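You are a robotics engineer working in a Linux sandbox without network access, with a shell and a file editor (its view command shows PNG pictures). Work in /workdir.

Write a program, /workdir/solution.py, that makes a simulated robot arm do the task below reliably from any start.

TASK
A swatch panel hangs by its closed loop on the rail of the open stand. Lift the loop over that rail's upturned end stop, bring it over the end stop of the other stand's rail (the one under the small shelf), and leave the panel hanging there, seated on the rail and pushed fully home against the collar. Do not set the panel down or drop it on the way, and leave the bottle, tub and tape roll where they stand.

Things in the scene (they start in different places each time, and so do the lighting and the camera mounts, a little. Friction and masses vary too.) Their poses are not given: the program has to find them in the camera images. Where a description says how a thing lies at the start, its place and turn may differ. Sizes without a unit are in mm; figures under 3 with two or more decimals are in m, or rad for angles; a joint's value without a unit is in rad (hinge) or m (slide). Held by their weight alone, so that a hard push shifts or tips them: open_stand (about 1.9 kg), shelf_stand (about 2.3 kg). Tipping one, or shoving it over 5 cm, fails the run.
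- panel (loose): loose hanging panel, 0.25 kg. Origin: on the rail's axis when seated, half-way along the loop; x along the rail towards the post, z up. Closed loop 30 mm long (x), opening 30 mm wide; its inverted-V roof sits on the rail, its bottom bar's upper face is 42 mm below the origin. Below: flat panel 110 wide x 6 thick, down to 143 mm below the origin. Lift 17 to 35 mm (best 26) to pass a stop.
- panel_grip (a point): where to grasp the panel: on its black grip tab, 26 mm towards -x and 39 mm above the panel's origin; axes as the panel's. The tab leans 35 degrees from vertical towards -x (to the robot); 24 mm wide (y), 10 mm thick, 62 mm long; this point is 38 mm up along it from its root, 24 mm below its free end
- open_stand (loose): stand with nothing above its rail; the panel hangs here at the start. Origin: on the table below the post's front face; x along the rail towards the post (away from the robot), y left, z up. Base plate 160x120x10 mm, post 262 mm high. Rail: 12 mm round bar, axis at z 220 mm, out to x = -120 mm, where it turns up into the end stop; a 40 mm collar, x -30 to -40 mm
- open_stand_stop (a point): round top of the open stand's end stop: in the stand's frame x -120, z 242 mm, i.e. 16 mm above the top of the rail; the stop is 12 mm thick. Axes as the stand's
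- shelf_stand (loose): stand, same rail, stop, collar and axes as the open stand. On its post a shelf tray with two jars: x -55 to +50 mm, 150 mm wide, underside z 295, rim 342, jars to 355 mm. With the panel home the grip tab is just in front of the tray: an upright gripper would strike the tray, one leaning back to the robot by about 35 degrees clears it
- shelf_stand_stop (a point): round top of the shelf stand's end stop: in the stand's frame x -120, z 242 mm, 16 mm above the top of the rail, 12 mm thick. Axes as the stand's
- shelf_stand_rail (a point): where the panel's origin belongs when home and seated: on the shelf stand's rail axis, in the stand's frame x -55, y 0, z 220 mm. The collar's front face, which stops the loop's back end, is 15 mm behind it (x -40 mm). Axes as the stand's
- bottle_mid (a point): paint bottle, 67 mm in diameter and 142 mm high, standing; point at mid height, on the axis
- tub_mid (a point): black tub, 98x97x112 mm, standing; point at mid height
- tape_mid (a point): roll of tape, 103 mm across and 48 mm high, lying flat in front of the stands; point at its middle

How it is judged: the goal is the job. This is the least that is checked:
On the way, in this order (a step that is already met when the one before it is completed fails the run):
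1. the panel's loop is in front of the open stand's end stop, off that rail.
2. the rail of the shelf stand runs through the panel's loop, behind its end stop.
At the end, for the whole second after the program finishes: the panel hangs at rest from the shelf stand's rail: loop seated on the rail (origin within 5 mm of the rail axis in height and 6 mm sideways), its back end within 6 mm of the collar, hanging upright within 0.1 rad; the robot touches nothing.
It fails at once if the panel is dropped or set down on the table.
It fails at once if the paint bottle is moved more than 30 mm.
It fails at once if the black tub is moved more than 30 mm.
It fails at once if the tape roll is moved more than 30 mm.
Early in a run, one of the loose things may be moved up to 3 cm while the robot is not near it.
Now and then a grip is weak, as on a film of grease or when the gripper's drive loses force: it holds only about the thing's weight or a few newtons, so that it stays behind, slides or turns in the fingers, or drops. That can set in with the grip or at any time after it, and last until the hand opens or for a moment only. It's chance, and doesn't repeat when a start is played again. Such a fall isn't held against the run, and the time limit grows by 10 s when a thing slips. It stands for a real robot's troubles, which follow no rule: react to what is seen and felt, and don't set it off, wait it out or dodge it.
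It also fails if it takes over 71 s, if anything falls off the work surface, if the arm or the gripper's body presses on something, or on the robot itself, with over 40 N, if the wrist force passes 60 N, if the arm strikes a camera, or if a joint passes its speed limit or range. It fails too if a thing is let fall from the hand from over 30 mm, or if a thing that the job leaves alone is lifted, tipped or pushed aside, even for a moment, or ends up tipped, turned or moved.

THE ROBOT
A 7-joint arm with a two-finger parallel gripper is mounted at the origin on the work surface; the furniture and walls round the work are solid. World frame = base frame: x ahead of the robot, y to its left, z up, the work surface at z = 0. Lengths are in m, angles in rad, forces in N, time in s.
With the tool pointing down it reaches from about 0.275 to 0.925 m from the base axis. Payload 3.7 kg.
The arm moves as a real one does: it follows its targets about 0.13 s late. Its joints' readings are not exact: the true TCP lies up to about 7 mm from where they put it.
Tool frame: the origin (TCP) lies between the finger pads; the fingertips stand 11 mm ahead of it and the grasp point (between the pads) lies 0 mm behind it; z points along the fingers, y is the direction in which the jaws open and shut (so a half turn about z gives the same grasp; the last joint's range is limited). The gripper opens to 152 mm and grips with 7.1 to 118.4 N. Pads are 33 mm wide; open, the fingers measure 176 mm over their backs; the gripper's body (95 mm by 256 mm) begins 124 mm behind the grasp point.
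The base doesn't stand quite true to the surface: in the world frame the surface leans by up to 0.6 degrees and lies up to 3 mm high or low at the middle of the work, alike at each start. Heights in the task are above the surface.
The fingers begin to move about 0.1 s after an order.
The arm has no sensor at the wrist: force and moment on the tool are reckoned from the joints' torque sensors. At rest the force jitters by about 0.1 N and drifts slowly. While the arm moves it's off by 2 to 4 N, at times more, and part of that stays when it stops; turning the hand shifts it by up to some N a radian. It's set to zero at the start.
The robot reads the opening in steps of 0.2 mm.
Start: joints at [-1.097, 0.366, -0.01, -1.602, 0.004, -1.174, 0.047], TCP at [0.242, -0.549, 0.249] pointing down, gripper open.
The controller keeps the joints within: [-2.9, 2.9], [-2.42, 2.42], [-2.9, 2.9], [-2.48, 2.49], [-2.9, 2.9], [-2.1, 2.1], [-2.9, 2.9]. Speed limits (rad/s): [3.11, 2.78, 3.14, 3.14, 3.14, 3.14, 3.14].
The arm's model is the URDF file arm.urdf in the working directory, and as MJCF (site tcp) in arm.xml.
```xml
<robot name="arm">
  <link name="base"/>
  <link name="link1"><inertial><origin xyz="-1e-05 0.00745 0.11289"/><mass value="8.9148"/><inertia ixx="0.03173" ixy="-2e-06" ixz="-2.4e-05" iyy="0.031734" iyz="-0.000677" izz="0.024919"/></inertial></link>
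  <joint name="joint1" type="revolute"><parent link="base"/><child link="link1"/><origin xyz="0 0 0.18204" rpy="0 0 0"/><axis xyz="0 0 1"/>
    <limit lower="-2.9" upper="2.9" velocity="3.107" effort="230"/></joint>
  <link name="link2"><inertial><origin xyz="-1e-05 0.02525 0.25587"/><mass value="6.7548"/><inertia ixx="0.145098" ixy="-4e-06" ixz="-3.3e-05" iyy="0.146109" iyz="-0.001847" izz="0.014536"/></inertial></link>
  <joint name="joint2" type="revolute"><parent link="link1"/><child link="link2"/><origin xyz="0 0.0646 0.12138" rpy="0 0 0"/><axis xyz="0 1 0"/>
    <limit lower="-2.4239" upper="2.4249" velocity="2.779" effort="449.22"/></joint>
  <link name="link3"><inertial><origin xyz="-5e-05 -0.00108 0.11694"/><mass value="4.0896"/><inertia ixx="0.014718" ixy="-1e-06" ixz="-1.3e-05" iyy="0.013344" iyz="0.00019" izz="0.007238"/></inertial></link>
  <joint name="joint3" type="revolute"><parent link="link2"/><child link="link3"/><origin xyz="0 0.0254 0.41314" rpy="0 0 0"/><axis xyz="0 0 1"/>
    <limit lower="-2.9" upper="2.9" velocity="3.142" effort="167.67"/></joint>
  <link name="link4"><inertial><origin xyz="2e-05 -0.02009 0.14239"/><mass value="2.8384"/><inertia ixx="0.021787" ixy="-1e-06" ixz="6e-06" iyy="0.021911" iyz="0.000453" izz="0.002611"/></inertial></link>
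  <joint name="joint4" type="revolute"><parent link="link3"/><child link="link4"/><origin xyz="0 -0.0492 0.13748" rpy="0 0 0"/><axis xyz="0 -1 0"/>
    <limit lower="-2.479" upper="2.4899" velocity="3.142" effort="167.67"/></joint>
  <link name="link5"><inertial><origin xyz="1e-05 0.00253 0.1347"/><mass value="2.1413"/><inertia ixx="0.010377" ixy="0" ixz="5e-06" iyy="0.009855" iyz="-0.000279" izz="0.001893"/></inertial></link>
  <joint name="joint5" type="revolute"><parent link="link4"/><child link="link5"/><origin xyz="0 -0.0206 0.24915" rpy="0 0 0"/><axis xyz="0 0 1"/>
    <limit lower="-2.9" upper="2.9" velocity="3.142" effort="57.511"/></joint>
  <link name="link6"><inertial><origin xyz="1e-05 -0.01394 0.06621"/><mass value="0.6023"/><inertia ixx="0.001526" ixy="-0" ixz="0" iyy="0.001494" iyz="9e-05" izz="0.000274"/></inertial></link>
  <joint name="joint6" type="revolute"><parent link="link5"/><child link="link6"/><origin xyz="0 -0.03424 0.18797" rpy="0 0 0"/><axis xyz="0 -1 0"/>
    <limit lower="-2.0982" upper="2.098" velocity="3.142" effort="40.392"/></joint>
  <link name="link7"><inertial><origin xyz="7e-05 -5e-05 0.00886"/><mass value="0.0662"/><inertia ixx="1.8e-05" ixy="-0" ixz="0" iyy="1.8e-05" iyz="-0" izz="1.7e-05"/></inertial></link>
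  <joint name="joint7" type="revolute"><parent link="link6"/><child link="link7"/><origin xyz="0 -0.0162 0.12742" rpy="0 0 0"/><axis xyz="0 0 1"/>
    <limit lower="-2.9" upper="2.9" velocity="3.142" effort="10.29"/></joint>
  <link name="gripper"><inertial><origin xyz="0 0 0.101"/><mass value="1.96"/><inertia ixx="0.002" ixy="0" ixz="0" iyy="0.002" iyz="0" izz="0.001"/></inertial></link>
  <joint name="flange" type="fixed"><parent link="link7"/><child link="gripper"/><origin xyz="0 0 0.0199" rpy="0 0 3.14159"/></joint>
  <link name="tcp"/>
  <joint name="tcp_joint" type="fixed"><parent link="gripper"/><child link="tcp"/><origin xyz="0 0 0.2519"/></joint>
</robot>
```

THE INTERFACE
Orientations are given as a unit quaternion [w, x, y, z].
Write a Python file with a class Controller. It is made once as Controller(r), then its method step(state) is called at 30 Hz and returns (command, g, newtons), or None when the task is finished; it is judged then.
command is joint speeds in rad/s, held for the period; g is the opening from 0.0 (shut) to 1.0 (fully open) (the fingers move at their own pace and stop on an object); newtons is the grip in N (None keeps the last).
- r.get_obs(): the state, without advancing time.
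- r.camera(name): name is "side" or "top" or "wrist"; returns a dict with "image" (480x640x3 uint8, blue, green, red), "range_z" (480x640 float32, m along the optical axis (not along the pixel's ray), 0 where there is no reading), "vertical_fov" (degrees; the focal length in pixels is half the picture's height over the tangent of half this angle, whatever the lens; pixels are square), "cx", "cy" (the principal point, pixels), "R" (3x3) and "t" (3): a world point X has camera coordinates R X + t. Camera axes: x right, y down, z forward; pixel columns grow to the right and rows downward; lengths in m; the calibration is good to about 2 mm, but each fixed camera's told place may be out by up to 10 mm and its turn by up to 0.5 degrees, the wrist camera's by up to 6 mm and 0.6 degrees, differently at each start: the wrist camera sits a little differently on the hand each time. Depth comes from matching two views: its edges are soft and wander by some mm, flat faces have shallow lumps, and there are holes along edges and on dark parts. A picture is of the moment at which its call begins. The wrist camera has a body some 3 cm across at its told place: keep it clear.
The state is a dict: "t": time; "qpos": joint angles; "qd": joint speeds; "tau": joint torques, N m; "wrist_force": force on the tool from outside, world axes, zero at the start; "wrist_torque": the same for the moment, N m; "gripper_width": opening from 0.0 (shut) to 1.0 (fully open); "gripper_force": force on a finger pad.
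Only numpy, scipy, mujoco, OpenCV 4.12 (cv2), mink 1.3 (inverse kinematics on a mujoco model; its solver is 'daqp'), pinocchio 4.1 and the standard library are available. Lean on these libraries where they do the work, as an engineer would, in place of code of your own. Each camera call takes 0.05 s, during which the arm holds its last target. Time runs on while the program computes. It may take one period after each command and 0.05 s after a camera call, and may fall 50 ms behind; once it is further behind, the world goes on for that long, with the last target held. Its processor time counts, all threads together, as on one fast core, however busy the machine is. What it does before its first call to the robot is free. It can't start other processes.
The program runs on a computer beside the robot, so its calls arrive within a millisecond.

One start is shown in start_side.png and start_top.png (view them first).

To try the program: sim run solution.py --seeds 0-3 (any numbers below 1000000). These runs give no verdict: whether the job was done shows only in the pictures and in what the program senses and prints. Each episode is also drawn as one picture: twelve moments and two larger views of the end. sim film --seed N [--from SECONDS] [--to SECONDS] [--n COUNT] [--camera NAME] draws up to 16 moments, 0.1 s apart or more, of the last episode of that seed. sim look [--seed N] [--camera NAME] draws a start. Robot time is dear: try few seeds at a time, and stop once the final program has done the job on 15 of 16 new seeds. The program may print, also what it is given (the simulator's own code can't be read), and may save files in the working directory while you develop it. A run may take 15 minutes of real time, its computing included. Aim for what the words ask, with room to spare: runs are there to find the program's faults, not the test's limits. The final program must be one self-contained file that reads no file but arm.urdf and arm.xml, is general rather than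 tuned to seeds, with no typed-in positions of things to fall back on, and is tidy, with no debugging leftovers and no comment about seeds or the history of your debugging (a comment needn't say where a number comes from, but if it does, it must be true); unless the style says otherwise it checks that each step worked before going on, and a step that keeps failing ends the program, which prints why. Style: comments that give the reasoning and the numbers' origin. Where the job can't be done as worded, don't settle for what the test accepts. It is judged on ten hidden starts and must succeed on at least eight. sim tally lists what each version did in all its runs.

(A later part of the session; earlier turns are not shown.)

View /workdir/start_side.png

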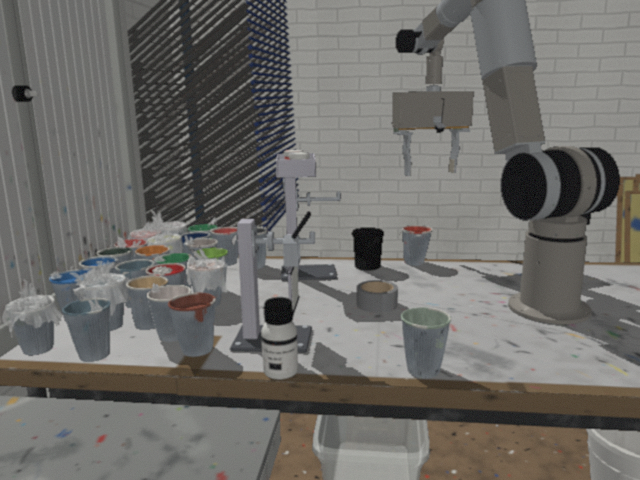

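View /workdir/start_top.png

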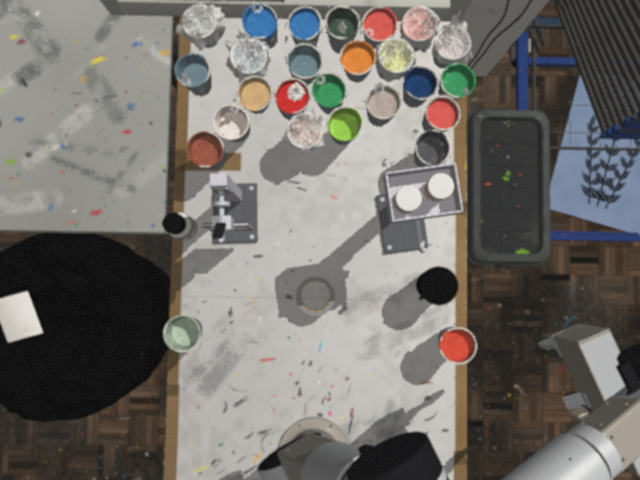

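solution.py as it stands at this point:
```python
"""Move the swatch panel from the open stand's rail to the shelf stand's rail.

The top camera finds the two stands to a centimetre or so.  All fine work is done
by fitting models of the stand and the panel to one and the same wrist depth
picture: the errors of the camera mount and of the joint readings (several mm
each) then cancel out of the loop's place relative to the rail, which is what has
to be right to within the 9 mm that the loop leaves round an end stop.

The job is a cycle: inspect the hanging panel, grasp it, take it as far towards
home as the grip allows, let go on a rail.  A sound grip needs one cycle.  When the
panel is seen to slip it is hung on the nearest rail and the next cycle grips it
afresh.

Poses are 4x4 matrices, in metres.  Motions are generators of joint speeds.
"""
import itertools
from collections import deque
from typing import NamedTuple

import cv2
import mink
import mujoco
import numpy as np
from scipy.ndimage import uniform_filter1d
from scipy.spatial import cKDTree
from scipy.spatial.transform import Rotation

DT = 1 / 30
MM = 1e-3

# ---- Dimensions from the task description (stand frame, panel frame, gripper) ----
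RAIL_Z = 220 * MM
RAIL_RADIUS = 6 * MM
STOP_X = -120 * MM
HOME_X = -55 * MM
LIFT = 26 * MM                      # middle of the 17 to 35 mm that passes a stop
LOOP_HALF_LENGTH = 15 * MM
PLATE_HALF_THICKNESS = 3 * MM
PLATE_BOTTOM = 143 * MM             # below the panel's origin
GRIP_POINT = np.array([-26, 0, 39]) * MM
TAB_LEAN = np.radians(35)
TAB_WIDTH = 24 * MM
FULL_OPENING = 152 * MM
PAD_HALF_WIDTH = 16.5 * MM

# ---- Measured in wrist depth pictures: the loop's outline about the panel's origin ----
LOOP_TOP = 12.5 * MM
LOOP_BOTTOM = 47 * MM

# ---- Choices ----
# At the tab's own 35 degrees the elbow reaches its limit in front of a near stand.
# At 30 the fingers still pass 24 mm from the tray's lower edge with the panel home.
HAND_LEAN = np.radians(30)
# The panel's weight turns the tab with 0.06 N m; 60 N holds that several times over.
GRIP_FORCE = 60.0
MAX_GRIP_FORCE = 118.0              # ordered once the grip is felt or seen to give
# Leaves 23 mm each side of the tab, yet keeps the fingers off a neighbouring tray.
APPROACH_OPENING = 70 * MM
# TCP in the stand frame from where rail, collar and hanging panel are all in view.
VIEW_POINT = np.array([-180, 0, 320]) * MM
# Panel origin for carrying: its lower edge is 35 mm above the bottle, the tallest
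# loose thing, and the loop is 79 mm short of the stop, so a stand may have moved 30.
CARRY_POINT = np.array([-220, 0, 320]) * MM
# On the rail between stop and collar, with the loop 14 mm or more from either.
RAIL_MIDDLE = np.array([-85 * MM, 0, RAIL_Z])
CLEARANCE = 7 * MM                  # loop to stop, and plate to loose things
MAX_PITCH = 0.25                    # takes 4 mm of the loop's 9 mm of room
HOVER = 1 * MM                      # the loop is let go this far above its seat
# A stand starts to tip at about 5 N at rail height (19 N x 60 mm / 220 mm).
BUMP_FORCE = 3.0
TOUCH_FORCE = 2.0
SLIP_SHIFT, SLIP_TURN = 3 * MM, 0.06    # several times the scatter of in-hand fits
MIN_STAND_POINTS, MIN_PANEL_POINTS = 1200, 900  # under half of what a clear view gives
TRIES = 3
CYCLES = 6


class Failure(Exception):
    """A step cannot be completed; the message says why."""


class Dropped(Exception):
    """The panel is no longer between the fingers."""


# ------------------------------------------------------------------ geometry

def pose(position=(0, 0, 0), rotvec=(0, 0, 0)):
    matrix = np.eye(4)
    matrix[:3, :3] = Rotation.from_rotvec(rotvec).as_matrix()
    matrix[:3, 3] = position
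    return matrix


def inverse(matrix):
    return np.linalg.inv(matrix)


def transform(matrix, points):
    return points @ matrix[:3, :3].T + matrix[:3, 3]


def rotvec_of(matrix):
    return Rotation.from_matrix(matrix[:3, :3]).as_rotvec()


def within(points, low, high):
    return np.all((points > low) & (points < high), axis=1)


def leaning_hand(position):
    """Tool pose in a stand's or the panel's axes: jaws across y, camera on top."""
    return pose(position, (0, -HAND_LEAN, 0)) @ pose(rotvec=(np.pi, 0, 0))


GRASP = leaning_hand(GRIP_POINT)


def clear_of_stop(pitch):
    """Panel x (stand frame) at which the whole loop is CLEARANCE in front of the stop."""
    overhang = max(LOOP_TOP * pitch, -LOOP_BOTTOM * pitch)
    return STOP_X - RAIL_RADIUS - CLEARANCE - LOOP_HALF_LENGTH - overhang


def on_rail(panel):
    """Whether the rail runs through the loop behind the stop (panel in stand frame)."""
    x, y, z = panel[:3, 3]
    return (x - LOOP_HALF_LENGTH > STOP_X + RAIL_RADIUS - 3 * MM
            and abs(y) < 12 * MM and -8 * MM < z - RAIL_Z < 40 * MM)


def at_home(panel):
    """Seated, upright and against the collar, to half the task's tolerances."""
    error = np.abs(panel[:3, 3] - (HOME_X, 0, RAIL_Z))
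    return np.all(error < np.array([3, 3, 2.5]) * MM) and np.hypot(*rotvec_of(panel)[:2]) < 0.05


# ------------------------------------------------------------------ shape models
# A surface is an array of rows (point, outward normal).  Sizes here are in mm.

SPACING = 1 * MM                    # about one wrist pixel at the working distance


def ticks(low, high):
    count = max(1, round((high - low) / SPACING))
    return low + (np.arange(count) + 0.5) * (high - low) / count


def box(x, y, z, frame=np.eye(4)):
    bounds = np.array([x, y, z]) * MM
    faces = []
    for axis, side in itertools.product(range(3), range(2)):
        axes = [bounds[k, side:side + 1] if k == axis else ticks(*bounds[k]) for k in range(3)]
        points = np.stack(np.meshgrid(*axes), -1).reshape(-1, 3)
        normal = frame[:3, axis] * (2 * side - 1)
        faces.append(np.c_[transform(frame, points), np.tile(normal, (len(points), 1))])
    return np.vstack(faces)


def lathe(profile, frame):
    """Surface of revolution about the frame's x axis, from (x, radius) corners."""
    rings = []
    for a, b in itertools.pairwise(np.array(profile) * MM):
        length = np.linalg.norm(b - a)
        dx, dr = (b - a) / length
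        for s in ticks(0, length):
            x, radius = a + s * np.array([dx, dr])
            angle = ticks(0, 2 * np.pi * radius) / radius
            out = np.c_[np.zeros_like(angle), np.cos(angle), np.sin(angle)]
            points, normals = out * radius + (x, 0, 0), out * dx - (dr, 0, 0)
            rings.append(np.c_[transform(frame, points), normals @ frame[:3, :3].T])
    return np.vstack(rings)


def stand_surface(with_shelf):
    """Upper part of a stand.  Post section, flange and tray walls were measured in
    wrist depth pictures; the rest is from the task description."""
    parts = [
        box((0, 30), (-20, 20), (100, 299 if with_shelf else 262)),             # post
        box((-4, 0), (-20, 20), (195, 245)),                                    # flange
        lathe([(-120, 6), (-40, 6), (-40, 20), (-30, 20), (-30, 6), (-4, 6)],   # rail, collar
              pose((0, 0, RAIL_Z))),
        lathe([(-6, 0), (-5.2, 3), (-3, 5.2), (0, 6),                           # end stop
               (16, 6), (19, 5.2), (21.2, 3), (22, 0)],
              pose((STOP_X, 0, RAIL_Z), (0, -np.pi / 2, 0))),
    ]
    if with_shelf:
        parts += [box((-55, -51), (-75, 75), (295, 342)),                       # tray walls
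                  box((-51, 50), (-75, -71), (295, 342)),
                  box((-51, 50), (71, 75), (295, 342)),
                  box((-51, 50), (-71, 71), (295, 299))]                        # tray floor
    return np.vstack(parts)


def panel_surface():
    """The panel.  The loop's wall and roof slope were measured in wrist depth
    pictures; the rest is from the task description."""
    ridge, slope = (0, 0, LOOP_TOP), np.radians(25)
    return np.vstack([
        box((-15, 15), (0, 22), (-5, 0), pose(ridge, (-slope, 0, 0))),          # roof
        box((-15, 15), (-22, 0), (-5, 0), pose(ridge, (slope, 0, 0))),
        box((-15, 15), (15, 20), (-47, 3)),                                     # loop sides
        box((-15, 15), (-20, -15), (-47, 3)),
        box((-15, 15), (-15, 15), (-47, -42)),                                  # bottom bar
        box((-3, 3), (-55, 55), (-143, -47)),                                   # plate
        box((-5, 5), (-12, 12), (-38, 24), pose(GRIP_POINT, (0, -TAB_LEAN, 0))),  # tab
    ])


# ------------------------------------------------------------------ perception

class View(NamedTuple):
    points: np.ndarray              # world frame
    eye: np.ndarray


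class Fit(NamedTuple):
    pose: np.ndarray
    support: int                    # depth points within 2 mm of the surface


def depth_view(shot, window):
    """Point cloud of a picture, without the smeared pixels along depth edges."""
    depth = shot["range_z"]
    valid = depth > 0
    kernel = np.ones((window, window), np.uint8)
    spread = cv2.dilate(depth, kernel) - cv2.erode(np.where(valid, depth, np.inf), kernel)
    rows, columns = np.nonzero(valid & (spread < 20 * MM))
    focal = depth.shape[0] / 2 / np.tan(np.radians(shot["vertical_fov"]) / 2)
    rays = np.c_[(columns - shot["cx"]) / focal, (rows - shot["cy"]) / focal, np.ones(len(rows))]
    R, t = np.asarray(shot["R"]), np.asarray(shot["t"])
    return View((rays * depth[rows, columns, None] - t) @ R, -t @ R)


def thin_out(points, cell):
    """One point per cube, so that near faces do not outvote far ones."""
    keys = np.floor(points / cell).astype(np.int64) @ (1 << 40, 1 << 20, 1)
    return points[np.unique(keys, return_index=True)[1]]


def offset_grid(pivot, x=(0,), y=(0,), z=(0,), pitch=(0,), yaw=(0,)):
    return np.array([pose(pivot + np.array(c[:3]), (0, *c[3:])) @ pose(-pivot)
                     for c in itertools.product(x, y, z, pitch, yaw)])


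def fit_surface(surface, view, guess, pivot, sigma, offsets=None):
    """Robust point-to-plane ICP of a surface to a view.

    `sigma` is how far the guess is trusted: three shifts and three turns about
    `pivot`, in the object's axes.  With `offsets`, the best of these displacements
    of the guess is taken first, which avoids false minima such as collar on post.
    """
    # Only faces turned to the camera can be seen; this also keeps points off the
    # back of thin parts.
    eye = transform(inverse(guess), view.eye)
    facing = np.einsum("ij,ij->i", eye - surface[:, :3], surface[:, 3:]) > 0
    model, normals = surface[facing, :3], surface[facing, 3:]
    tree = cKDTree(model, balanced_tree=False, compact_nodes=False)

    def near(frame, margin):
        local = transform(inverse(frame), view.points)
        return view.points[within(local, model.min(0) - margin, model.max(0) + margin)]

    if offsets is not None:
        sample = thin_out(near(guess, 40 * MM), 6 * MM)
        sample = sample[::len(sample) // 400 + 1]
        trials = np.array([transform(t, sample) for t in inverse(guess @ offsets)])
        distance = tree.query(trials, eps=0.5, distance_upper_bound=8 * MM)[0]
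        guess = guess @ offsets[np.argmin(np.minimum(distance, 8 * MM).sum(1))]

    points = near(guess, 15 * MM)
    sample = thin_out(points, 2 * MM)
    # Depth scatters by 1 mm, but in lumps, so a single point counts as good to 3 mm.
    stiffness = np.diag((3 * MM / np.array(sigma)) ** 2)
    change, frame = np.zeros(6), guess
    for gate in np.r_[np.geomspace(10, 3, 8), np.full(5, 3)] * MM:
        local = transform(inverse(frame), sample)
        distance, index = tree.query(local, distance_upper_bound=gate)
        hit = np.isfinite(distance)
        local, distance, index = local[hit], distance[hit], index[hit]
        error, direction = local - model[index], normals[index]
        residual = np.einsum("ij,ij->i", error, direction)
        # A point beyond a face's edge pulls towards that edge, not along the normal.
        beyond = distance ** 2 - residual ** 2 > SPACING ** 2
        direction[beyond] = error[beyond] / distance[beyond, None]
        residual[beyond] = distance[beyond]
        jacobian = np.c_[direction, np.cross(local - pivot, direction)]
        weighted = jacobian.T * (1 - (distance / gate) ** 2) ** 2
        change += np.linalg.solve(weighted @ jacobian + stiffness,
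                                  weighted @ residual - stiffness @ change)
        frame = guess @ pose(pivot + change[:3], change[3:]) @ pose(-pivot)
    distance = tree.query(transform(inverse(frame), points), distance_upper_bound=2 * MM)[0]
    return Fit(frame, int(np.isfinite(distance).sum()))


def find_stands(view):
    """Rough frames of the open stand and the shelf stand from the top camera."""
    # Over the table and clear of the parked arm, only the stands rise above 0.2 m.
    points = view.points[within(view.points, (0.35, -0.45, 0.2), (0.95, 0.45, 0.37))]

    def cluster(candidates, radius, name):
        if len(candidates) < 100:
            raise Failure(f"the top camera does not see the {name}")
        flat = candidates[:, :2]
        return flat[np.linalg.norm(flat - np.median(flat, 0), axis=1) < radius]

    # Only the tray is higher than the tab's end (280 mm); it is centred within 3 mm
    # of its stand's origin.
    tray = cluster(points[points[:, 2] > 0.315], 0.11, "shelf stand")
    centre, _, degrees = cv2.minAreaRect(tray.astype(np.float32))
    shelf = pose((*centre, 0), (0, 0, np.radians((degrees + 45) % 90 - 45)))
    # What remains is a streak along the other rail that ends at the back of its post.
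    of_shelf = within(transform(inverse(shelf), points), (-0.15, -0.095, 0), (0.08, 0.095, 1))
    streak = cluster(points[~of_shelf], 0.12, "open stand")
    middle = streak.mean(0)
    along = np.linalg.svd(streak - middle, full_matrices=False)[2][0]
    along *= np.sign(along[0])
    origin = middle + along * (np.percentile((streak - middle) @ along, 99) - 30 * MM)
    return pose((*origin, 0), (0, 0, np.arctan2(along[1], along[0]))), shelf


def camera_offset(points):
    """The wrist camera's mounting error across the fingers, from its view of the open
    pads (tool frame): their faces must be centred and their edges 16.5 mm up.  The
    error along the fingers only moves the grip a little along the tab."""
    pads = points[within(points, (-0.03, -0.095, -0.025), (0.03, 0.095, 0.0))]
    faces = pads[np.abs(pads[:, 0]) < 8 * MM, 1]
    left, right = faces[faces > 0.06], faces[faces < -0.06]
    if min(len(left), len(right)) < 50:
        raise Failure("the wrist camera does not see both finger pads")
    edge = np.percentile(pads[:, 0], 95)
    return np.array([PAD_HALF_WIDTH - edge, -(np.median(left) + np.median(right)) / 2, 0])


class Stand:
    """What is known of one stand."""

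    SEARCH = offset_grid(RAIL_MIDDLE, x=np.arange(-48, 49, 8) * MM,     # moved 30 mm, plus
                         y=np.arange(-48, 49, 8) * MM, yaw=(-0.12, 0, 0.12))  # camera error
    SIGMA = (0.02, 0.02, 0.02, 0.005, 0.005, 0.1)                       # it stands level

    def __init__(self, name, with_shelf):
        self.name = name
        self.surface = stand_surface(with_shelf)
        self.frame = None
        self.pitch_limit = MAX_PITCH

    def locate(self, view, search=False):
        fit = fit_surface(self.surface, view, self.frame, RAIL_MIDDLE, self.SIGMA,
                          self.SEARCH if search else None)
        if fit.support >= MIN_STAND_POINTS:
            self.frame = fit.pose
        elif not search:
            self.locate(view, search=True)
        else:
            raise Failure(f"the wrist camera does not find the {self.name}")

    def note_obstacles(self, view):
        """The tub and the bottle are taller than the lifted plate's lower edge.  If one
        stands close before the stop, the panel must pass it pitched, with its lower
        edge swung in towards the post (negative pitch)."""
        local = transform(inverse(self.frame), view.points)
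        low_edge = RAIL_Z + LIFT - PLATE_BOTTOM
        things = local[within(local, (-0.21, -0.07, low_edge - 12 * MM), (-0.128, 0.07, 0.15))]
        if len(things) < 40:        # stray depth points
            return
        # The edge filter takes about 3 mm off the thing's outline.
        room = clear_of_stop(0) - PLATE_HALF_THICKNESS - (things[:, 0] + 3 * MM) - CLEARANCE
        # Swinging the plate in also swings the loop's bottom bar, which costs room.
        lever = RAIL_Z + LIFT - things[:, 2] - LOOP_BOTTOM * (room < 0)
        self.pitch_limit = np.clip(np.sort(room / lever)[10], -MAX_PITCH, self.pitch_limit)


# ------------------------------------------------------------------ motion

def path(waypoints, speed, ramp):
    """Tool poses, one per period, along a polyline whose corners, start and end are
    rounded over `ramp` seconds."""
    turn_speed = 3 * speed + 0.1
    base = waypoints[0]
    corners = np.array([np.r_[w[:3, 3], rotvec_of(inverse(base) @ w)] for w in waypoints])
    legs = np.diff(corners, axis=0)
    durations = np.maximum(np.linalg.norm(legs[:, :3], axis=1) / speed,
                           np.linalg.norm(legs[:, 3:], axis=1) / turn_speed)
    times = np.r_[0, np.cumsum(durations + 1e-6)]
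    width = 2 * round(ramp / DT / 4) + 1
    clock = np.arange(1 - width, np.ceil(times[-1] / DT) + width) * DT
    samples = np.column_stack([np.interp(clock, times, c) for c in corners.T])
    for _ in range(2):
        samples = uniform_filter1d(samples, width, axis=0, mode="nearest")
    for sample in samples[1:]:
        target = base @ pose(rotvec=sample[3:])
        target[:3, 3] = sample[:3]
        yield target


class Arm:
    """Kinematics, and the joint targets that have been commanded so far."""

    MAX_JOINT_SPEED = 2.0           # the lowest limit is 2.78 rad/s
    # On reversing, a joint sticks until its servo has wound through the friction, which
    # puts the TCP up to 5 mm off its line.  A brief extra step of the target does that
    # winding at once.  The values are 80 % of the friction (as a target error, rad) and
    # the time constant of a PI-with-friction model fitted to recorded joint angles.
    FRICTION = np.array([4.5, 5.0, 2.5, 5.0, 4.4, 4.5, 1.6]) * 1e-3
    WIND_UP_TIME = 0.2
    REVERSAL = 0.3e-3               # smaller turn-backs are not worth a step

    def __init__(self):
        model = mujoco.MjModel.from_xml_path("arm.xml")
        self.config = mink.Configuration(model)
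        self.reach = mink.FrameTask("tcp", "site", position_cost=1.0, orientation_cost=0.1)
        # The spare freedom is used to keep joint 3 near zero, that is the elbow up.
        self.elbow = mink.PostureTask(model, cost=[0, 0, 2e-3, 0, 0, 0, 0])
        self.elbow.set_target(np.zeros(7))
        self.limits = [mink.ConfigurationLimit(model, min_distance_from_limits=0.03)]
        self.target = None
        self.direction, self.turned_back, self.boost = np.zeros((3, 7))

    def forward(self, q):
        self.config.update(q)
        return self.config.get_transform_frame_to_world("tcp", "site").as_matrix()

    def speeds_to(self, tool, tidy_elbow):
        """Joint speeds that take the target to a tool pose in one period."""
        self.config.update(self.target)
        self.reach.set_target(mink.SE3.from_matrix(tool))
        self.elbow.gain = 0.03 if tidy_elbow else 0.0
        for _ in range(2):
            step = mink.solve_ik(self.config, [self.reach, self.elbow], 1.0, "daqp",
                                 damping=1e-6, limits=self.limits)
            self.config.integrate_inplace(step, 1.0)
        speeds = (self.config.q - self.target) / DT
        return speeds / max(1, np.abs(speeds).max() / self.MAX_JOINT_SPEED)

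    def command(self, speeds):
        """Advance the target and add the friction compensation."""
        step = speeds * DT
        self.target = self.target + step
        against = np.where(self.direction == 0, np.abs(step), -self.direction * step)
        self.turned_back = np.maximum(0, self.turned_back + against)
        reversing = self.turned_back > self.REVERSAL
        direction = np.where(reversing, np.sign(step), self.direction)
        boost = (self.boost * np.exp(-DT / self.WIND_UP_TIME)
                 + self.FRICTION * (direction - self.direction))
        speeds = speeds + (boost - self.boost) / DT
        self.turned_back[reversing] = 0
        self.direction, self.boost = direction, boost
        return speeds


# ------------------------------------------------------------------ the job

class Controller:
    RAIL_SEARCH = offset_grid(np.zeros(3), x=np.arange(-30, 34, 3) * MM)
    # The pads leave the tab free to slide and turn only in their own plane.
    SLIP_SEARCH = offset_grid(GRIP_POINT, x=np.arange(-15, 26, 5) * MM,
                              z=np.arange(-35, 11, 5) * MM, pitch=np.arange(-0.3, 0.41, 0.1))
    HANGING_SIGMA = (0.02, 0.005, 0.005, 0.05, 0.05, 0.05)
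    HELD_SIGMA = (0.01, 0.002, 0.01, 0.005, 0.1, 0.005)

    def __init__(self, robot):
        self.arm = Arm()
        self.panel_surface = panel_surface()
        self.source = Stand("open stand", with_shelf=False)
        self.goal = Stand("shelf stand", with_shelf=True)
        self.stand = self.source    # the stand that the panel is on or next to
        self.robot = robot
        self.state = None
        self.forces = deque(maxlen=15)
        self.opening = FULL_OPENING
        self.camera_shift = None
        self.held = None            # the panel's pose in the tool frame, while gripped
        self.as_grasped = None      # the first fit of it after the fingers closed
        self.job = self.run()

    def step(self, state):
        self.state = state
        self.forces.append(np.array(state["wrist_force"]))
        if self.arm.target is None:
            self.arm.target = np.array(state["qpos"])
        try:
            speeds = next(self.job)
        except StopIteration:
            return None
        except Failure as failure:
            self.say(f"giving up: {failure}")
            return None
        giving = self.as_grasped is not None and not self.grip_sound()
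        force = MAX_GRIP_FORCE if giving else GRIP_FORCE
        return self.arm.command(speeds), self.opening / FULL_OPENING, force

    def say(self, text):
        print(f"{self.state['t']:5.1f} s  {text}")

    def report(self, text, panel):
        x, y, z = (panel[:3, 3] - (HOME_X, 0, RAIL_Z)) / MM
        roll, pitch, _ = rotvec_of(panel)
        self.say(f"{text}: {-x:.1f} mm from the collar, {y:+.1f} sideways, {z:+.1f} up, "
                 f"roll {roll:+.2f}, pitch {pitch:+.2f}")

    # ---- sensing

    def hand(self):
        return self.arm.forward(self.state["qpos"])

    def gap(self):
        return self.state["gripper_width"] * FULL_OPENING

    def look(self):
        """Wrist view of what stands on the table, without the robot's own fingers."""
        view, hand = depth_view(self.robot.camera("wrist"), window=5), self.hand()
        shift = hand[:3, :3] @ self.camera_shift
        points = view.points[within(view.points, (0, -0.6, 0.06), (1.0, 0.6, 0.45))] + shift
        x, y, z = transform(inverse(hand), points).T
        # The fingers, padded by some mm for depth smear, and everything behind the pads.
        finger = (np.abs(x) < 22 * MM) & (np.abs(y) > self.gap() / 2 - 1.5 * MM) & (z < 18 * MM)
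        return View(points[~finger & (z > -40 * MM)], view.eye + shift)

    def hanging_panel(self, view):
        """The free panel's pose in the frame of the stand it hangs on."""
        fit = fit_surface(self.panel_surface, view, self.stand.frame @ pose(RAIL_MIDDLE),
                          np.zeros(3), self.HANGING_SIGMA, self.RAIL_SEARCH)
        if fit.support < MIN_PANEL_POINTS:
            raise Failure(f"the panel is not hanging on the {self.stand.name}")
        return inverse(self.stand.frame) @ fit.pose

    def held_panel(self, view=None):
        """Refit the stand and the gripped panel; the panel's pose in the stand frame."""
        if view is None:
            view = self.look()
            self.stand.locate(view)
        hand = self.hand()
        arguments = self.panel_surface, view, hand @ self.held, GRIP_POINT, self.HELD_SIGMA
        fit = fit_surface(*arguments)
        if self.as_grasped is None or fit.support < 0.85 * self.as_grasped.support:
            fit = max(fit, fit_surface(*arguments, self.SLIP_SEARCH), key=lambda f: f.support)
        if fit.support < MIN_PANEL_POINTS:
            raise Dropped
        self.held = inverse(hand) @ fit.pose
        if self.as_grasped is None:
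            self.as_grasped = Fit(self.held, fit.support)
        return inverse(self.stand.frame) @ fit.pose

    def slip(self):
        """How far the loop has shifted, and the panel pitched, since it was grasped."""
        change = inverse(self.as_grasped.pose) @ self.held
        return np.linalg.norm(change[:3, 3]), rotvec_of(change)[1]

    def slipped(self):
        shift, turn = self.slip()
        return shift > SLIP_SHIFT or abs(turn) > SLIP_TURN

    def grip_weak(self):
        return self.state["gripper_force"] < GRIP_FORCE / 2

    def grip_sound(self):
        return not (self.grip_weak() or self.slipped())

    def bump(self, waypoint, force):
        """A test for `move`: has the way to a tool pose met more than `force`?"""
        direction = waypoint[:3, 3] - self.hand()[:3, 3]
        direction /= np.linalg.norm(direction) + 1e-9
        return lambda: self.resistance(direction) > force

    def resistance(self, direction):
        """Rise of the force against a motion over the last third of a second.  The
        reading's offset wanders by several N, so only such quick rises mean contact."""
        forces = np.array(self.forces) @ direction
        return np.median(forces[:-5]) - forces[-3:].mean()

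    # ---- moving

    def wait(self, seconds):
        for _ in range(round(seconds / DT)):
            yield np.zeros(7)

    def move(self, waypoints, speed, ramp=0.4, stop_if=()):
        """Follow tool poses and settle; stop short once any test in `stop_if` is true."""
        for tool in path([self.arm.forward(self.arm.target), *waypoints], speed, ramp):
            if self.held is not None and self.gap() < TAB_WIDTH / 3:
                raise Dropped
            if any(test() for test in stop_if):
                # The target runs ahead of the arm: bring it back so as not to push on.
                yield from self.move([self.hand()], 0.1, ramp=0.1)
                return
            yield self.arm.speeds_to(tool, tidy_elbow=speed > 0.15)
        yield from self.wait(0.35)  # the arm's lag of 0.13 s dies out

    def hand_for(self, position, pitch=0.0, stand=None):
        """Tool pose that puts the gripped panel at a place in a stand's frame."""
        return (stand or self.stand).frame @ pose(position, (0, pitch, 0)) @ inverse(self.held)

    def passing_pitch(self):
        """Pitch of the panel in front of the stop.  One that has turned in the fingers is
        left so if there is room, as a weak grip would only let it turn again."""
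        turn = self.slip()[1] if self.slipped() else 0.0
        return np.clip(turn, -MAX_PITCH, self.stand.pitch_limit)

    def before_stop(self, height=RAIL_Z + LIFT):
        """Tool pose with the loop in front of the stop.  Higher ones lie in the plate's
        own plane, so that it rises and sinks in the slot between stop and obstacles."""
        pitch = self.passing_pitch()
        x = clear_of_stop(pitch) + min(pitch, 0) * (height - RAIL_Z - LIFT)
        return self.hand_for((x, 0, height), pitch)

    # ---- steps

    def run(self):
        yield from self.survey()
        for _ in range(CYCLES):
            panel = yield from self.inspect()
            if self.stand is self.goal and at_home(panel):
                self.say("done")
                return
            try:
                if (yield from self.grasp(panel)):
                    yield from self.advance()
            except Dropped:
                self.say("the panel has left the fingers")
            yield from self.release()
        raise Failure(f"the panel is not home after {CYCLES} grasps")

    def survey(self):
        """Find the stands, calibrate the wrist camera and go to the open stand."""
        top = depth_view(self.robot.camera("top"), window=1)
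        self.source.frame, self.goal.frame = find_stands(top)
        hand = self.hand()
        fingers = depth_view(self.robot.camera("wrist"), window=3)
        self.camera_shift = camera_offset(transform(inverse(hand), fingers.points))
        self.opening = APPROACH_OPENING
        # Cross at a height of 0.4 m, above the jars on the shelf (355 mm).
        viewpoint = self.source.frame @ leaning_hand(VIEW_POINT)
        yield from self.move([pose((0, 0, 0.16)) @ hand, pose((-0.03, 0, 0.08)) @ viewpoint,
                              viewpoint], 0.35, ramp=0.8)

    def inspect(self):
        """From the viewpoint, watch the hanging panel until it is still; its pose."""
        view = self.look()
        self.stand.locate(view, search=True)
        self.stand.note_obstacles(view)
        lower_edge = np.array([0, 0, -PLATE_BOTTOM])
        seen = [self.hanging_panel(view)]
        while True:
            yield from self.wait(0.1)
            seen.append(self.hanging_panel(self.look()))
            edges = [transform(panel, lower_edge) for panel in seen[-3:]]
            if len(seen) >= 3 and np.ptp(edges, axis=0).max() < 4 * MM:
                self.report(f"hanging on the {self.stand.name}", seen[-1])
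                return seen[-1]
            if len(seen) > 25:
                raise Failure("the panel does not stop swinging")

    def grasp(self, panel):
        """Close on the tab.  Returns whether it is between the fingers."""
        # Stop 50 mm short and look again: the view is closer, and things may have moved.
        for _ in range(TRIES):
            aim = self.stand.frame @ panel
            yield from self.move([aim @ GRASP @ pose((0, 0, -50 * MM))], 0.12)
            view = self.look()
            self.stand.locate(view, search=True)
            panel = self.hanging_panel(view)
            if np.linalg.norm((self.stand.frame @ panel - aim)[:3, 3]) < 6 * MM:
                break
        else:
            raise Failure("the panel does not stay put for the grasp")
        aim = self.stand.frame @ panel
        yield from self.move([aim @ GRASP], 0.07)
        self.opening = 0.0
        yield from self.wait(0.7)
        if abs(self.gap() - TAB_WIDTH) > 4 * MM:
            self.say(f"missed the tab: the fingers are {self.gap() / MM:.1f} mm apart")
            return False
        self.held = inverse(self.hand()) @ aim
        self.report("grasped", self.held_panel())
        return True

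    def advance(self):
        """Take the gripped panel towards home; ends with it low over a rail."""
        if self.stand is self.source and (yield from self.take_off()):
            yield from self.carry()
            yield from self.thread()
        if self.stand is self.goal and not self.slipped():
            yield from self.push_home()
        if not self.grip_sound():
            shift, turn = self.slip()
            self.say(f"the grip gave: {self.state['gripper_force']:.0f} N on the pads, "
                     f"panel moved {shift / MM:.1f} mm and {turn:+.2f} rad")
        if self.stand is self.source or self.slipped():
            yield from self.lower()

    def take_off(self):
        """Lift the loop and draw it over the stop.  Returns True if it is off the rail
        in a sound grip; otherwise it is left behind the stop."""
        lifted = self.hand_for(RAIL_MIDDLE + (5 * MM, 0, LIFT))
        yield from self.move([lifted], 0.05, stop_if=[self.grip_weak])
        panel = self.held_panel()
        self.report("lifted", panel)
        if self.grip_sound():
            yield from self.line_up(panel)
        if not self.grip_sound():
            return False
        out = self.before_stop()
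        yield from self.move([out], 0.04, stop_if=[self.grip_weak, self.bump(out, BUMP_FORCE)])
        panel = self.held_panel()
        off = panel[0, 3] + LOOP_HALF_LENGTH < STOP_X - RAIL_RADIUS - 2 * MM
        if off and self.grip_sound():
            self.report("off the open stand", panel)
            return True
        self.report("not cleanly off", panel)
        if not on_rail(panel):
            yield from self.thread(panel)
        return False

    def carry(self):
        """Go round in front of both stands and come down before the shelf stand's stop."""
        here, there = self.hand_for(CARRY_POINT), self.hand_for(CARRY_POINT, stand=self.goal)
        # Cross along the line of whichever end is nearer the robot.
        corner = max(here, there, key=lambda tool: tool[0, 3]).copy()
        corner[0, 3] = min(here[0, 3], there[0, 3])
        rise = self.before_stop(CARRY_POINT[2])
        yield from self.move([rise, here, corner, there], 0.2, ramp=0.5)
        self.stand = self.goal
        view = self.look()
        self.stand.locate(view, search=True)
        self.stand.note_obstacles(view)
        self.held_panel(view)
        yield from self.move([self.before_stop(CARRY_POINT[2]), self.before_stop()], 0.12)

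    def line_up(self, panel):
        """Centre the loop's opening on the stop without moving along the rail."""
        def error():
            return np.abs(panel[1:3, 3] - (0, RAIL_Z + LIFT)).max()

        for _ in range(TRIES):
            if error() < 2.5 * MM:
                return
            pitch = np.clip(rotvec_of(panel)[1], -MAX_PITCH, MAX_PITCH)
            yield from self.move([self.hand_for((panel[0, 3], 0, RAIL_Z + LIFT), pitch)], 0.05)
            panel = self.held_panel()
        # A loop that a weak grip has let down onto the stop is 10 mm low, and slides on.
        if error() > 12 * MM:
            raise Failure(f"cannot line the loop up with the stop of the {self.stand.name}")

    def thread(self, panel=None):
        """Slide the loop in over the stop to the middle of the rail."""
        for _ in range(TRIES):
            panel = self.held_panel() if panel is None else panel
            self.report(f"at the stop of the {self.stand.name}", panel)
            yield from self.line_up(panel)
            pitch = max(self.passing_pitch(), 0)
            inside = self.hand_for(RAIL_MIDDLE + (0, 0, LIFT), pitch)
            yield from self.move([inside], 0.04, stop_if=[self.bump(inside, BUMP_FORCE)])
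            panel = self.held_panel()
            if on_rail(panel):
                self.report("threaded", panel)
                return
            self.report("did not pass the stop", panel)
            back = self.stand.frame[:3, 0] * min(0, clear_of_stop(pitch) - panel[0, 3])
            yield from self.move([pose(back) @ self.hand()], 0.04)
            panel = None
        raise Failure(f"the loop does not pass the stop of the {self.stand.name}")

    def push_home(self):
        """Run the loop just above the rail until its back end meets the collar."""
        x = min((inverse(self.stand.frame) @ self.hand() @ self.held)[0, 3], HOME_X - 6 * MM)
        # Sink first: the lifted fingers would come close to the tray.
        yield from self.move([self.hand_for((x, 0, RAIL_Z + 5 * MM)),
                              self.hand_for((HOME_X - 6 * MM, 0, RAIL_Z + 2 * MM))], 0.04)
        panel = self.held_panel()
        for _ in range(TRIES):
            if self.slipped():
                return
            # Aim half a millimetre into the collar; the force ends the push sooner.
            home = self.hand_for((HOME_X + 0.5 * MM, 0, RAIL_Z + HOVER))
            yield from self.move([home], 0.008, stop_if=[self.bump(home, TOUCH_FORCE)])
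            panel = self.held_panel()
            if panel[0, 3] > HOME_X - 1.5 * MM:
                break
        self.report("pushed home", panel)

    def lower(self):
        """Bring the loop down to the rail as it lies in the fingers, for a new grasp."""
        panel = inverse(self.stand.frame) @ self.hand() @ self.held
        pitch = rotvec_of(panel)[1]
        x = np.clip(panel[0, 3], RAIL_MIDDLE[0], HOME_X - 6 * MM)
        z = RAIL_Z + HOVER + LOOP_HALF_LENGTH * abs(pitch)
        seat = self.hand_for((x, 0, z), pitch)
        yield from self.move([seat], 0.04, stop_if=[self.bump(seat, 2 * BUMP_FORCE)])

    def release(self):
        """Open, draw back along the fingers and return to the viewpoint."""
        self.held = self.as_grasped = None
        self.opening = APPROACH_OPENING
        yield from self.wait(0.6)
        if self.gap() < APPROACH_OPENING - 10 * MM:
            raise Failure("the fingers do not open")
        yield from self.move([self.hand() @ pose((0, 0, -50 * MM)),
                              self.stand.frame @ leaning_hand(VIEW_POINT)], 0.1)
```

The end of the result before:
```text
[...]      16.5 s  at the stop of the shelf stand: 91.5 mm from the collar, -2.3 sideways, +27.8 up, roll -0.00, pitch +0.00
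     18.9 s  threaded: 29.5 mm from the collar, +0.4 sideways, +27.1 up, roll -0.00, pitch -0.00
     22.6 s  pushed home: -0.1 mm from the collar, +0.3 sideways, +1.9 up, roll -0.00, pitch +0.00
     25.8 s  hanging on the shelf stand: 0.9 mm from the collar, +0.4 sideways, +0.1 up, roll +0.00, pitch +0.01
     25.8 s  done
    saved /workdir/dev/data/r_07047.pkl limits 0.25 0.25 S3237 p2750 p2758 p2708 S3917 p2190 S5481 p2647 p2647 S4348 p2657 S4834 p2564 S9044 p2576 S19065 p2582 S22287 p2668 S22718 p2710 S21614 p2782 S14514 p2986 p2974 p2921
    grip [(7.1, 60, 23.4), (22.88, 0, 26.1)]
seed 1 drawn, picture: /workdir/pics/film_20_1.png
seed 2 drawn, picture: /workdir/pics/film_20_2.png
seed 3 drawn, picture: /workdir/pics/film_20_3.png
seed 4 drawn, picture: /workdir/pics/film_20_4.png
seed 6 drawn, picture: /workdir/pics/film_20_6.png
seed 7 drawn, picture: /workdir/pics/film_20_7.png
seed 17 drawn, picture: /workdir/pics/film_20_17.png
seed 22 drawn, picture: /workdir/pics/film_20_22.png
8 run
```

```bash
cd /workdir; cat > dev/mkfault.py <<'E'
import sys
name,trigger,delay,ticks,mode=sys.argv[1:6]
open(f'/workdir/dev/{name}.py','w').write(open('/workdir/dev/rec.py').read()+f'''
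Base=Controller
class Controller(Base):
    # fault injection: loosen our own gripper order some time after a given log line
    def __init__(s,r):
        Base.__init__(s,r); s.t0=None; s.n=0; s.over=False; say=s.c.say
        def f(text):
            say(text)
            if s.t0 is None and text.startswith({trigger!r}): s.t0=s.c.state['t']+{delay}
        s.c.say=f
    def hook(s,st,out):
        v,g,F=out
        if s.t0 is not None and st['t']>s.t0 and not s.over:
            if g>0: s.over=True; return out
            s.n+=1
            if s.n==1: print('FAULT at',st['t'])
            if {mode!r}=='soft': F=7.1
            elif s.n<={ticks}: g=24.6/152; F=7.1
        return v,g,F
''')
E
python dev/mkfault.py fa "off the open" 1.5 0 soft; python dev/mkfault.py fb "off the open" 1.5 2 open;  sim run dev/fa.py --seeds 30 & sim run dev/fb.py --seeds 31; wait
```

```text
seed 30: ran (28.07 s, 1.08 s of it while the program computed)
  peaks (forces smoothed over 0.04 s; joint_speed as a share of its limit): {'wrist_N': 3.38, 'joint_speed': 0.28}
  printed:
      4.3 s  hanging on the open stand: 19.1 mm from the collar, +0.6 sideways, +0.3 up, roll +0.01, pitch +0.02
      8.0 s  grasped: 18.5 mm from the collar, +0.7 sideways, +0.3 up, roll +0.02, pitch +0.01
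      9.4 s  lifted: 25.5 mm from the collar, +0.0 sideways, +26.9 up, roll -0.00, pitch +0.01
     11.9 s  off the open stand: 91.7 mm from the collar, -0.3 sideways, +26.5 up, roll -0.00, pitch -0.01
    FAULT at 13.4167
     17.2 s  at the stop of the shelf stand: 91.8 mm from the collar, +1.2 sideways, +27.7 up, roll -0.01, pitch +0.00
     19.6 s  threaded: 29.5 mm from the collar, -0.2 sideways, +27.2 up, roll -0.00, pitch +0.00
     23.4 s  pushed home: 0.4 mm from the collar, +0.1 sideways, +1.4 up, roll -0.00, pitch +0.03
     23.4 s  the grip gave: 7 N on the pads, panel moved 2.3 mm and +0.05 rad
     26.7 s  hanging on the shelf stand: 1.2 mm from the collar, +0.2 sideways, +0.4 up, roll +0.01, pitch +0.02
     26.7 s  done
    saved /workdir/dev/data/r_00874.pkl limits 0.25 0.25 S3129 p2688 p2838 p2794 S3862 p2332 S5391 p2611 p2611 S4216 p2712 S4811 p2678 S8545 p2684 S19107 p2589 S22011 p2486 S22581 p2621 S21560 p2737 S14501 p3022 p3019 p3017
    grip [(7.67, 60, 23.6), (13.45, 7, 23.9), (23.59, 60, 23.4), (23.69, 0, 26.1)]
seed 30 drawn, picture: /workdir/pics/film_22_30.png
1 run
seed 31: ran (34.98 s, 1.77 s of it while the program computed)
  peaks (forces smoothed over 0.04 s; joint_speed as a share of its limit): {'wrist_N': 9.25, 'joint_speed': 0.36}
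  printed:
      3.9 s  hanging on the open stand: 28.3 mm from the collar, -0.2 sideways, +0.1 up, roll +0.02, pitch +0.01
      7.3 s  grasped: 28.4 mm from the collar, +0.0 sideways, -0.1 up, roll +0.01, pitch +0.01
      8.8 s  lifted: 24.5 mm from the collar, +0.3 sideways, +26.9 up, roll -0.00, pitch +0.00
     11.3 s  off the open stand: 92.4 mm from the collar, -0.4 sideways, +26.8 up, roll -0.00, pitch +0.00
    FAULT at 12.8
     16.5 s  at the stop of the shelf stand: 92.4 mm from the collar, +0.1 sideways, +26.3 up, roll +0.00, pitch +0.03
     19.0 s  threaded: 29.7 mm from the collar, -0.2 sideways, +26.7 up, roll -0.00, pitch +0.03
     19.0 s  the grip gave: 118 N on the pads, panel moved 14.5 mm and +0.03 rad
     23.4 s  hanging on the shelf stand: 31.1 mm from the collar, -0.6 sideways, +0.3 up, roll +0.01, pitch +0.02
     27.0 s  grasped: 30.9 mm from the collar, +0.1 sideways, +0.0 up, roll +0.01, pitch +0.02
     30.4 s  pushed home: 0.5 mm from the collar, -1.2 sideways, +1.5 up, roll -0.00, pitch +0.01
     33.6 s  hanging on the shelf stand: 0.1 mm from the collar, +0.3 sideways, +0.0 up, roll +0.00, pitch +0.02
     33.6 s  done
    saved /workdir/dev/data/r_02191.pkl limits 0.25 0.25 S3512 p2663 p2472 p2653 S3948 p2556 S5476 p2880 p2880 S4471 p2715 S4992 p2798 S10305 p1595 p2092 S17700 p1911 p1911 S20102 p2030 p2030 S14816 p2816 p2721 p2743 S18726 p2469 S24864 p2779 p2779 S22380 p2980 S21403 p2939 S14544 p2946 p3082 p3023
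    grip [(6.99, 60, 23.4), (12.83, 7, 23.9), (12.9, 118, 23.0), (12.93, 0, 23.9), (13.0, 118, 23.0), (13.03, 60, 23.4), (14.69, 118, 23.0), (20.64, 60, 23.2), (20.74, 0, 25.9), (26.66, 60, 23.4), (30.64, 0, 26.1)]
seed 31 drawn, picture: /workdir/pics/film_21_31.png
1 run
```

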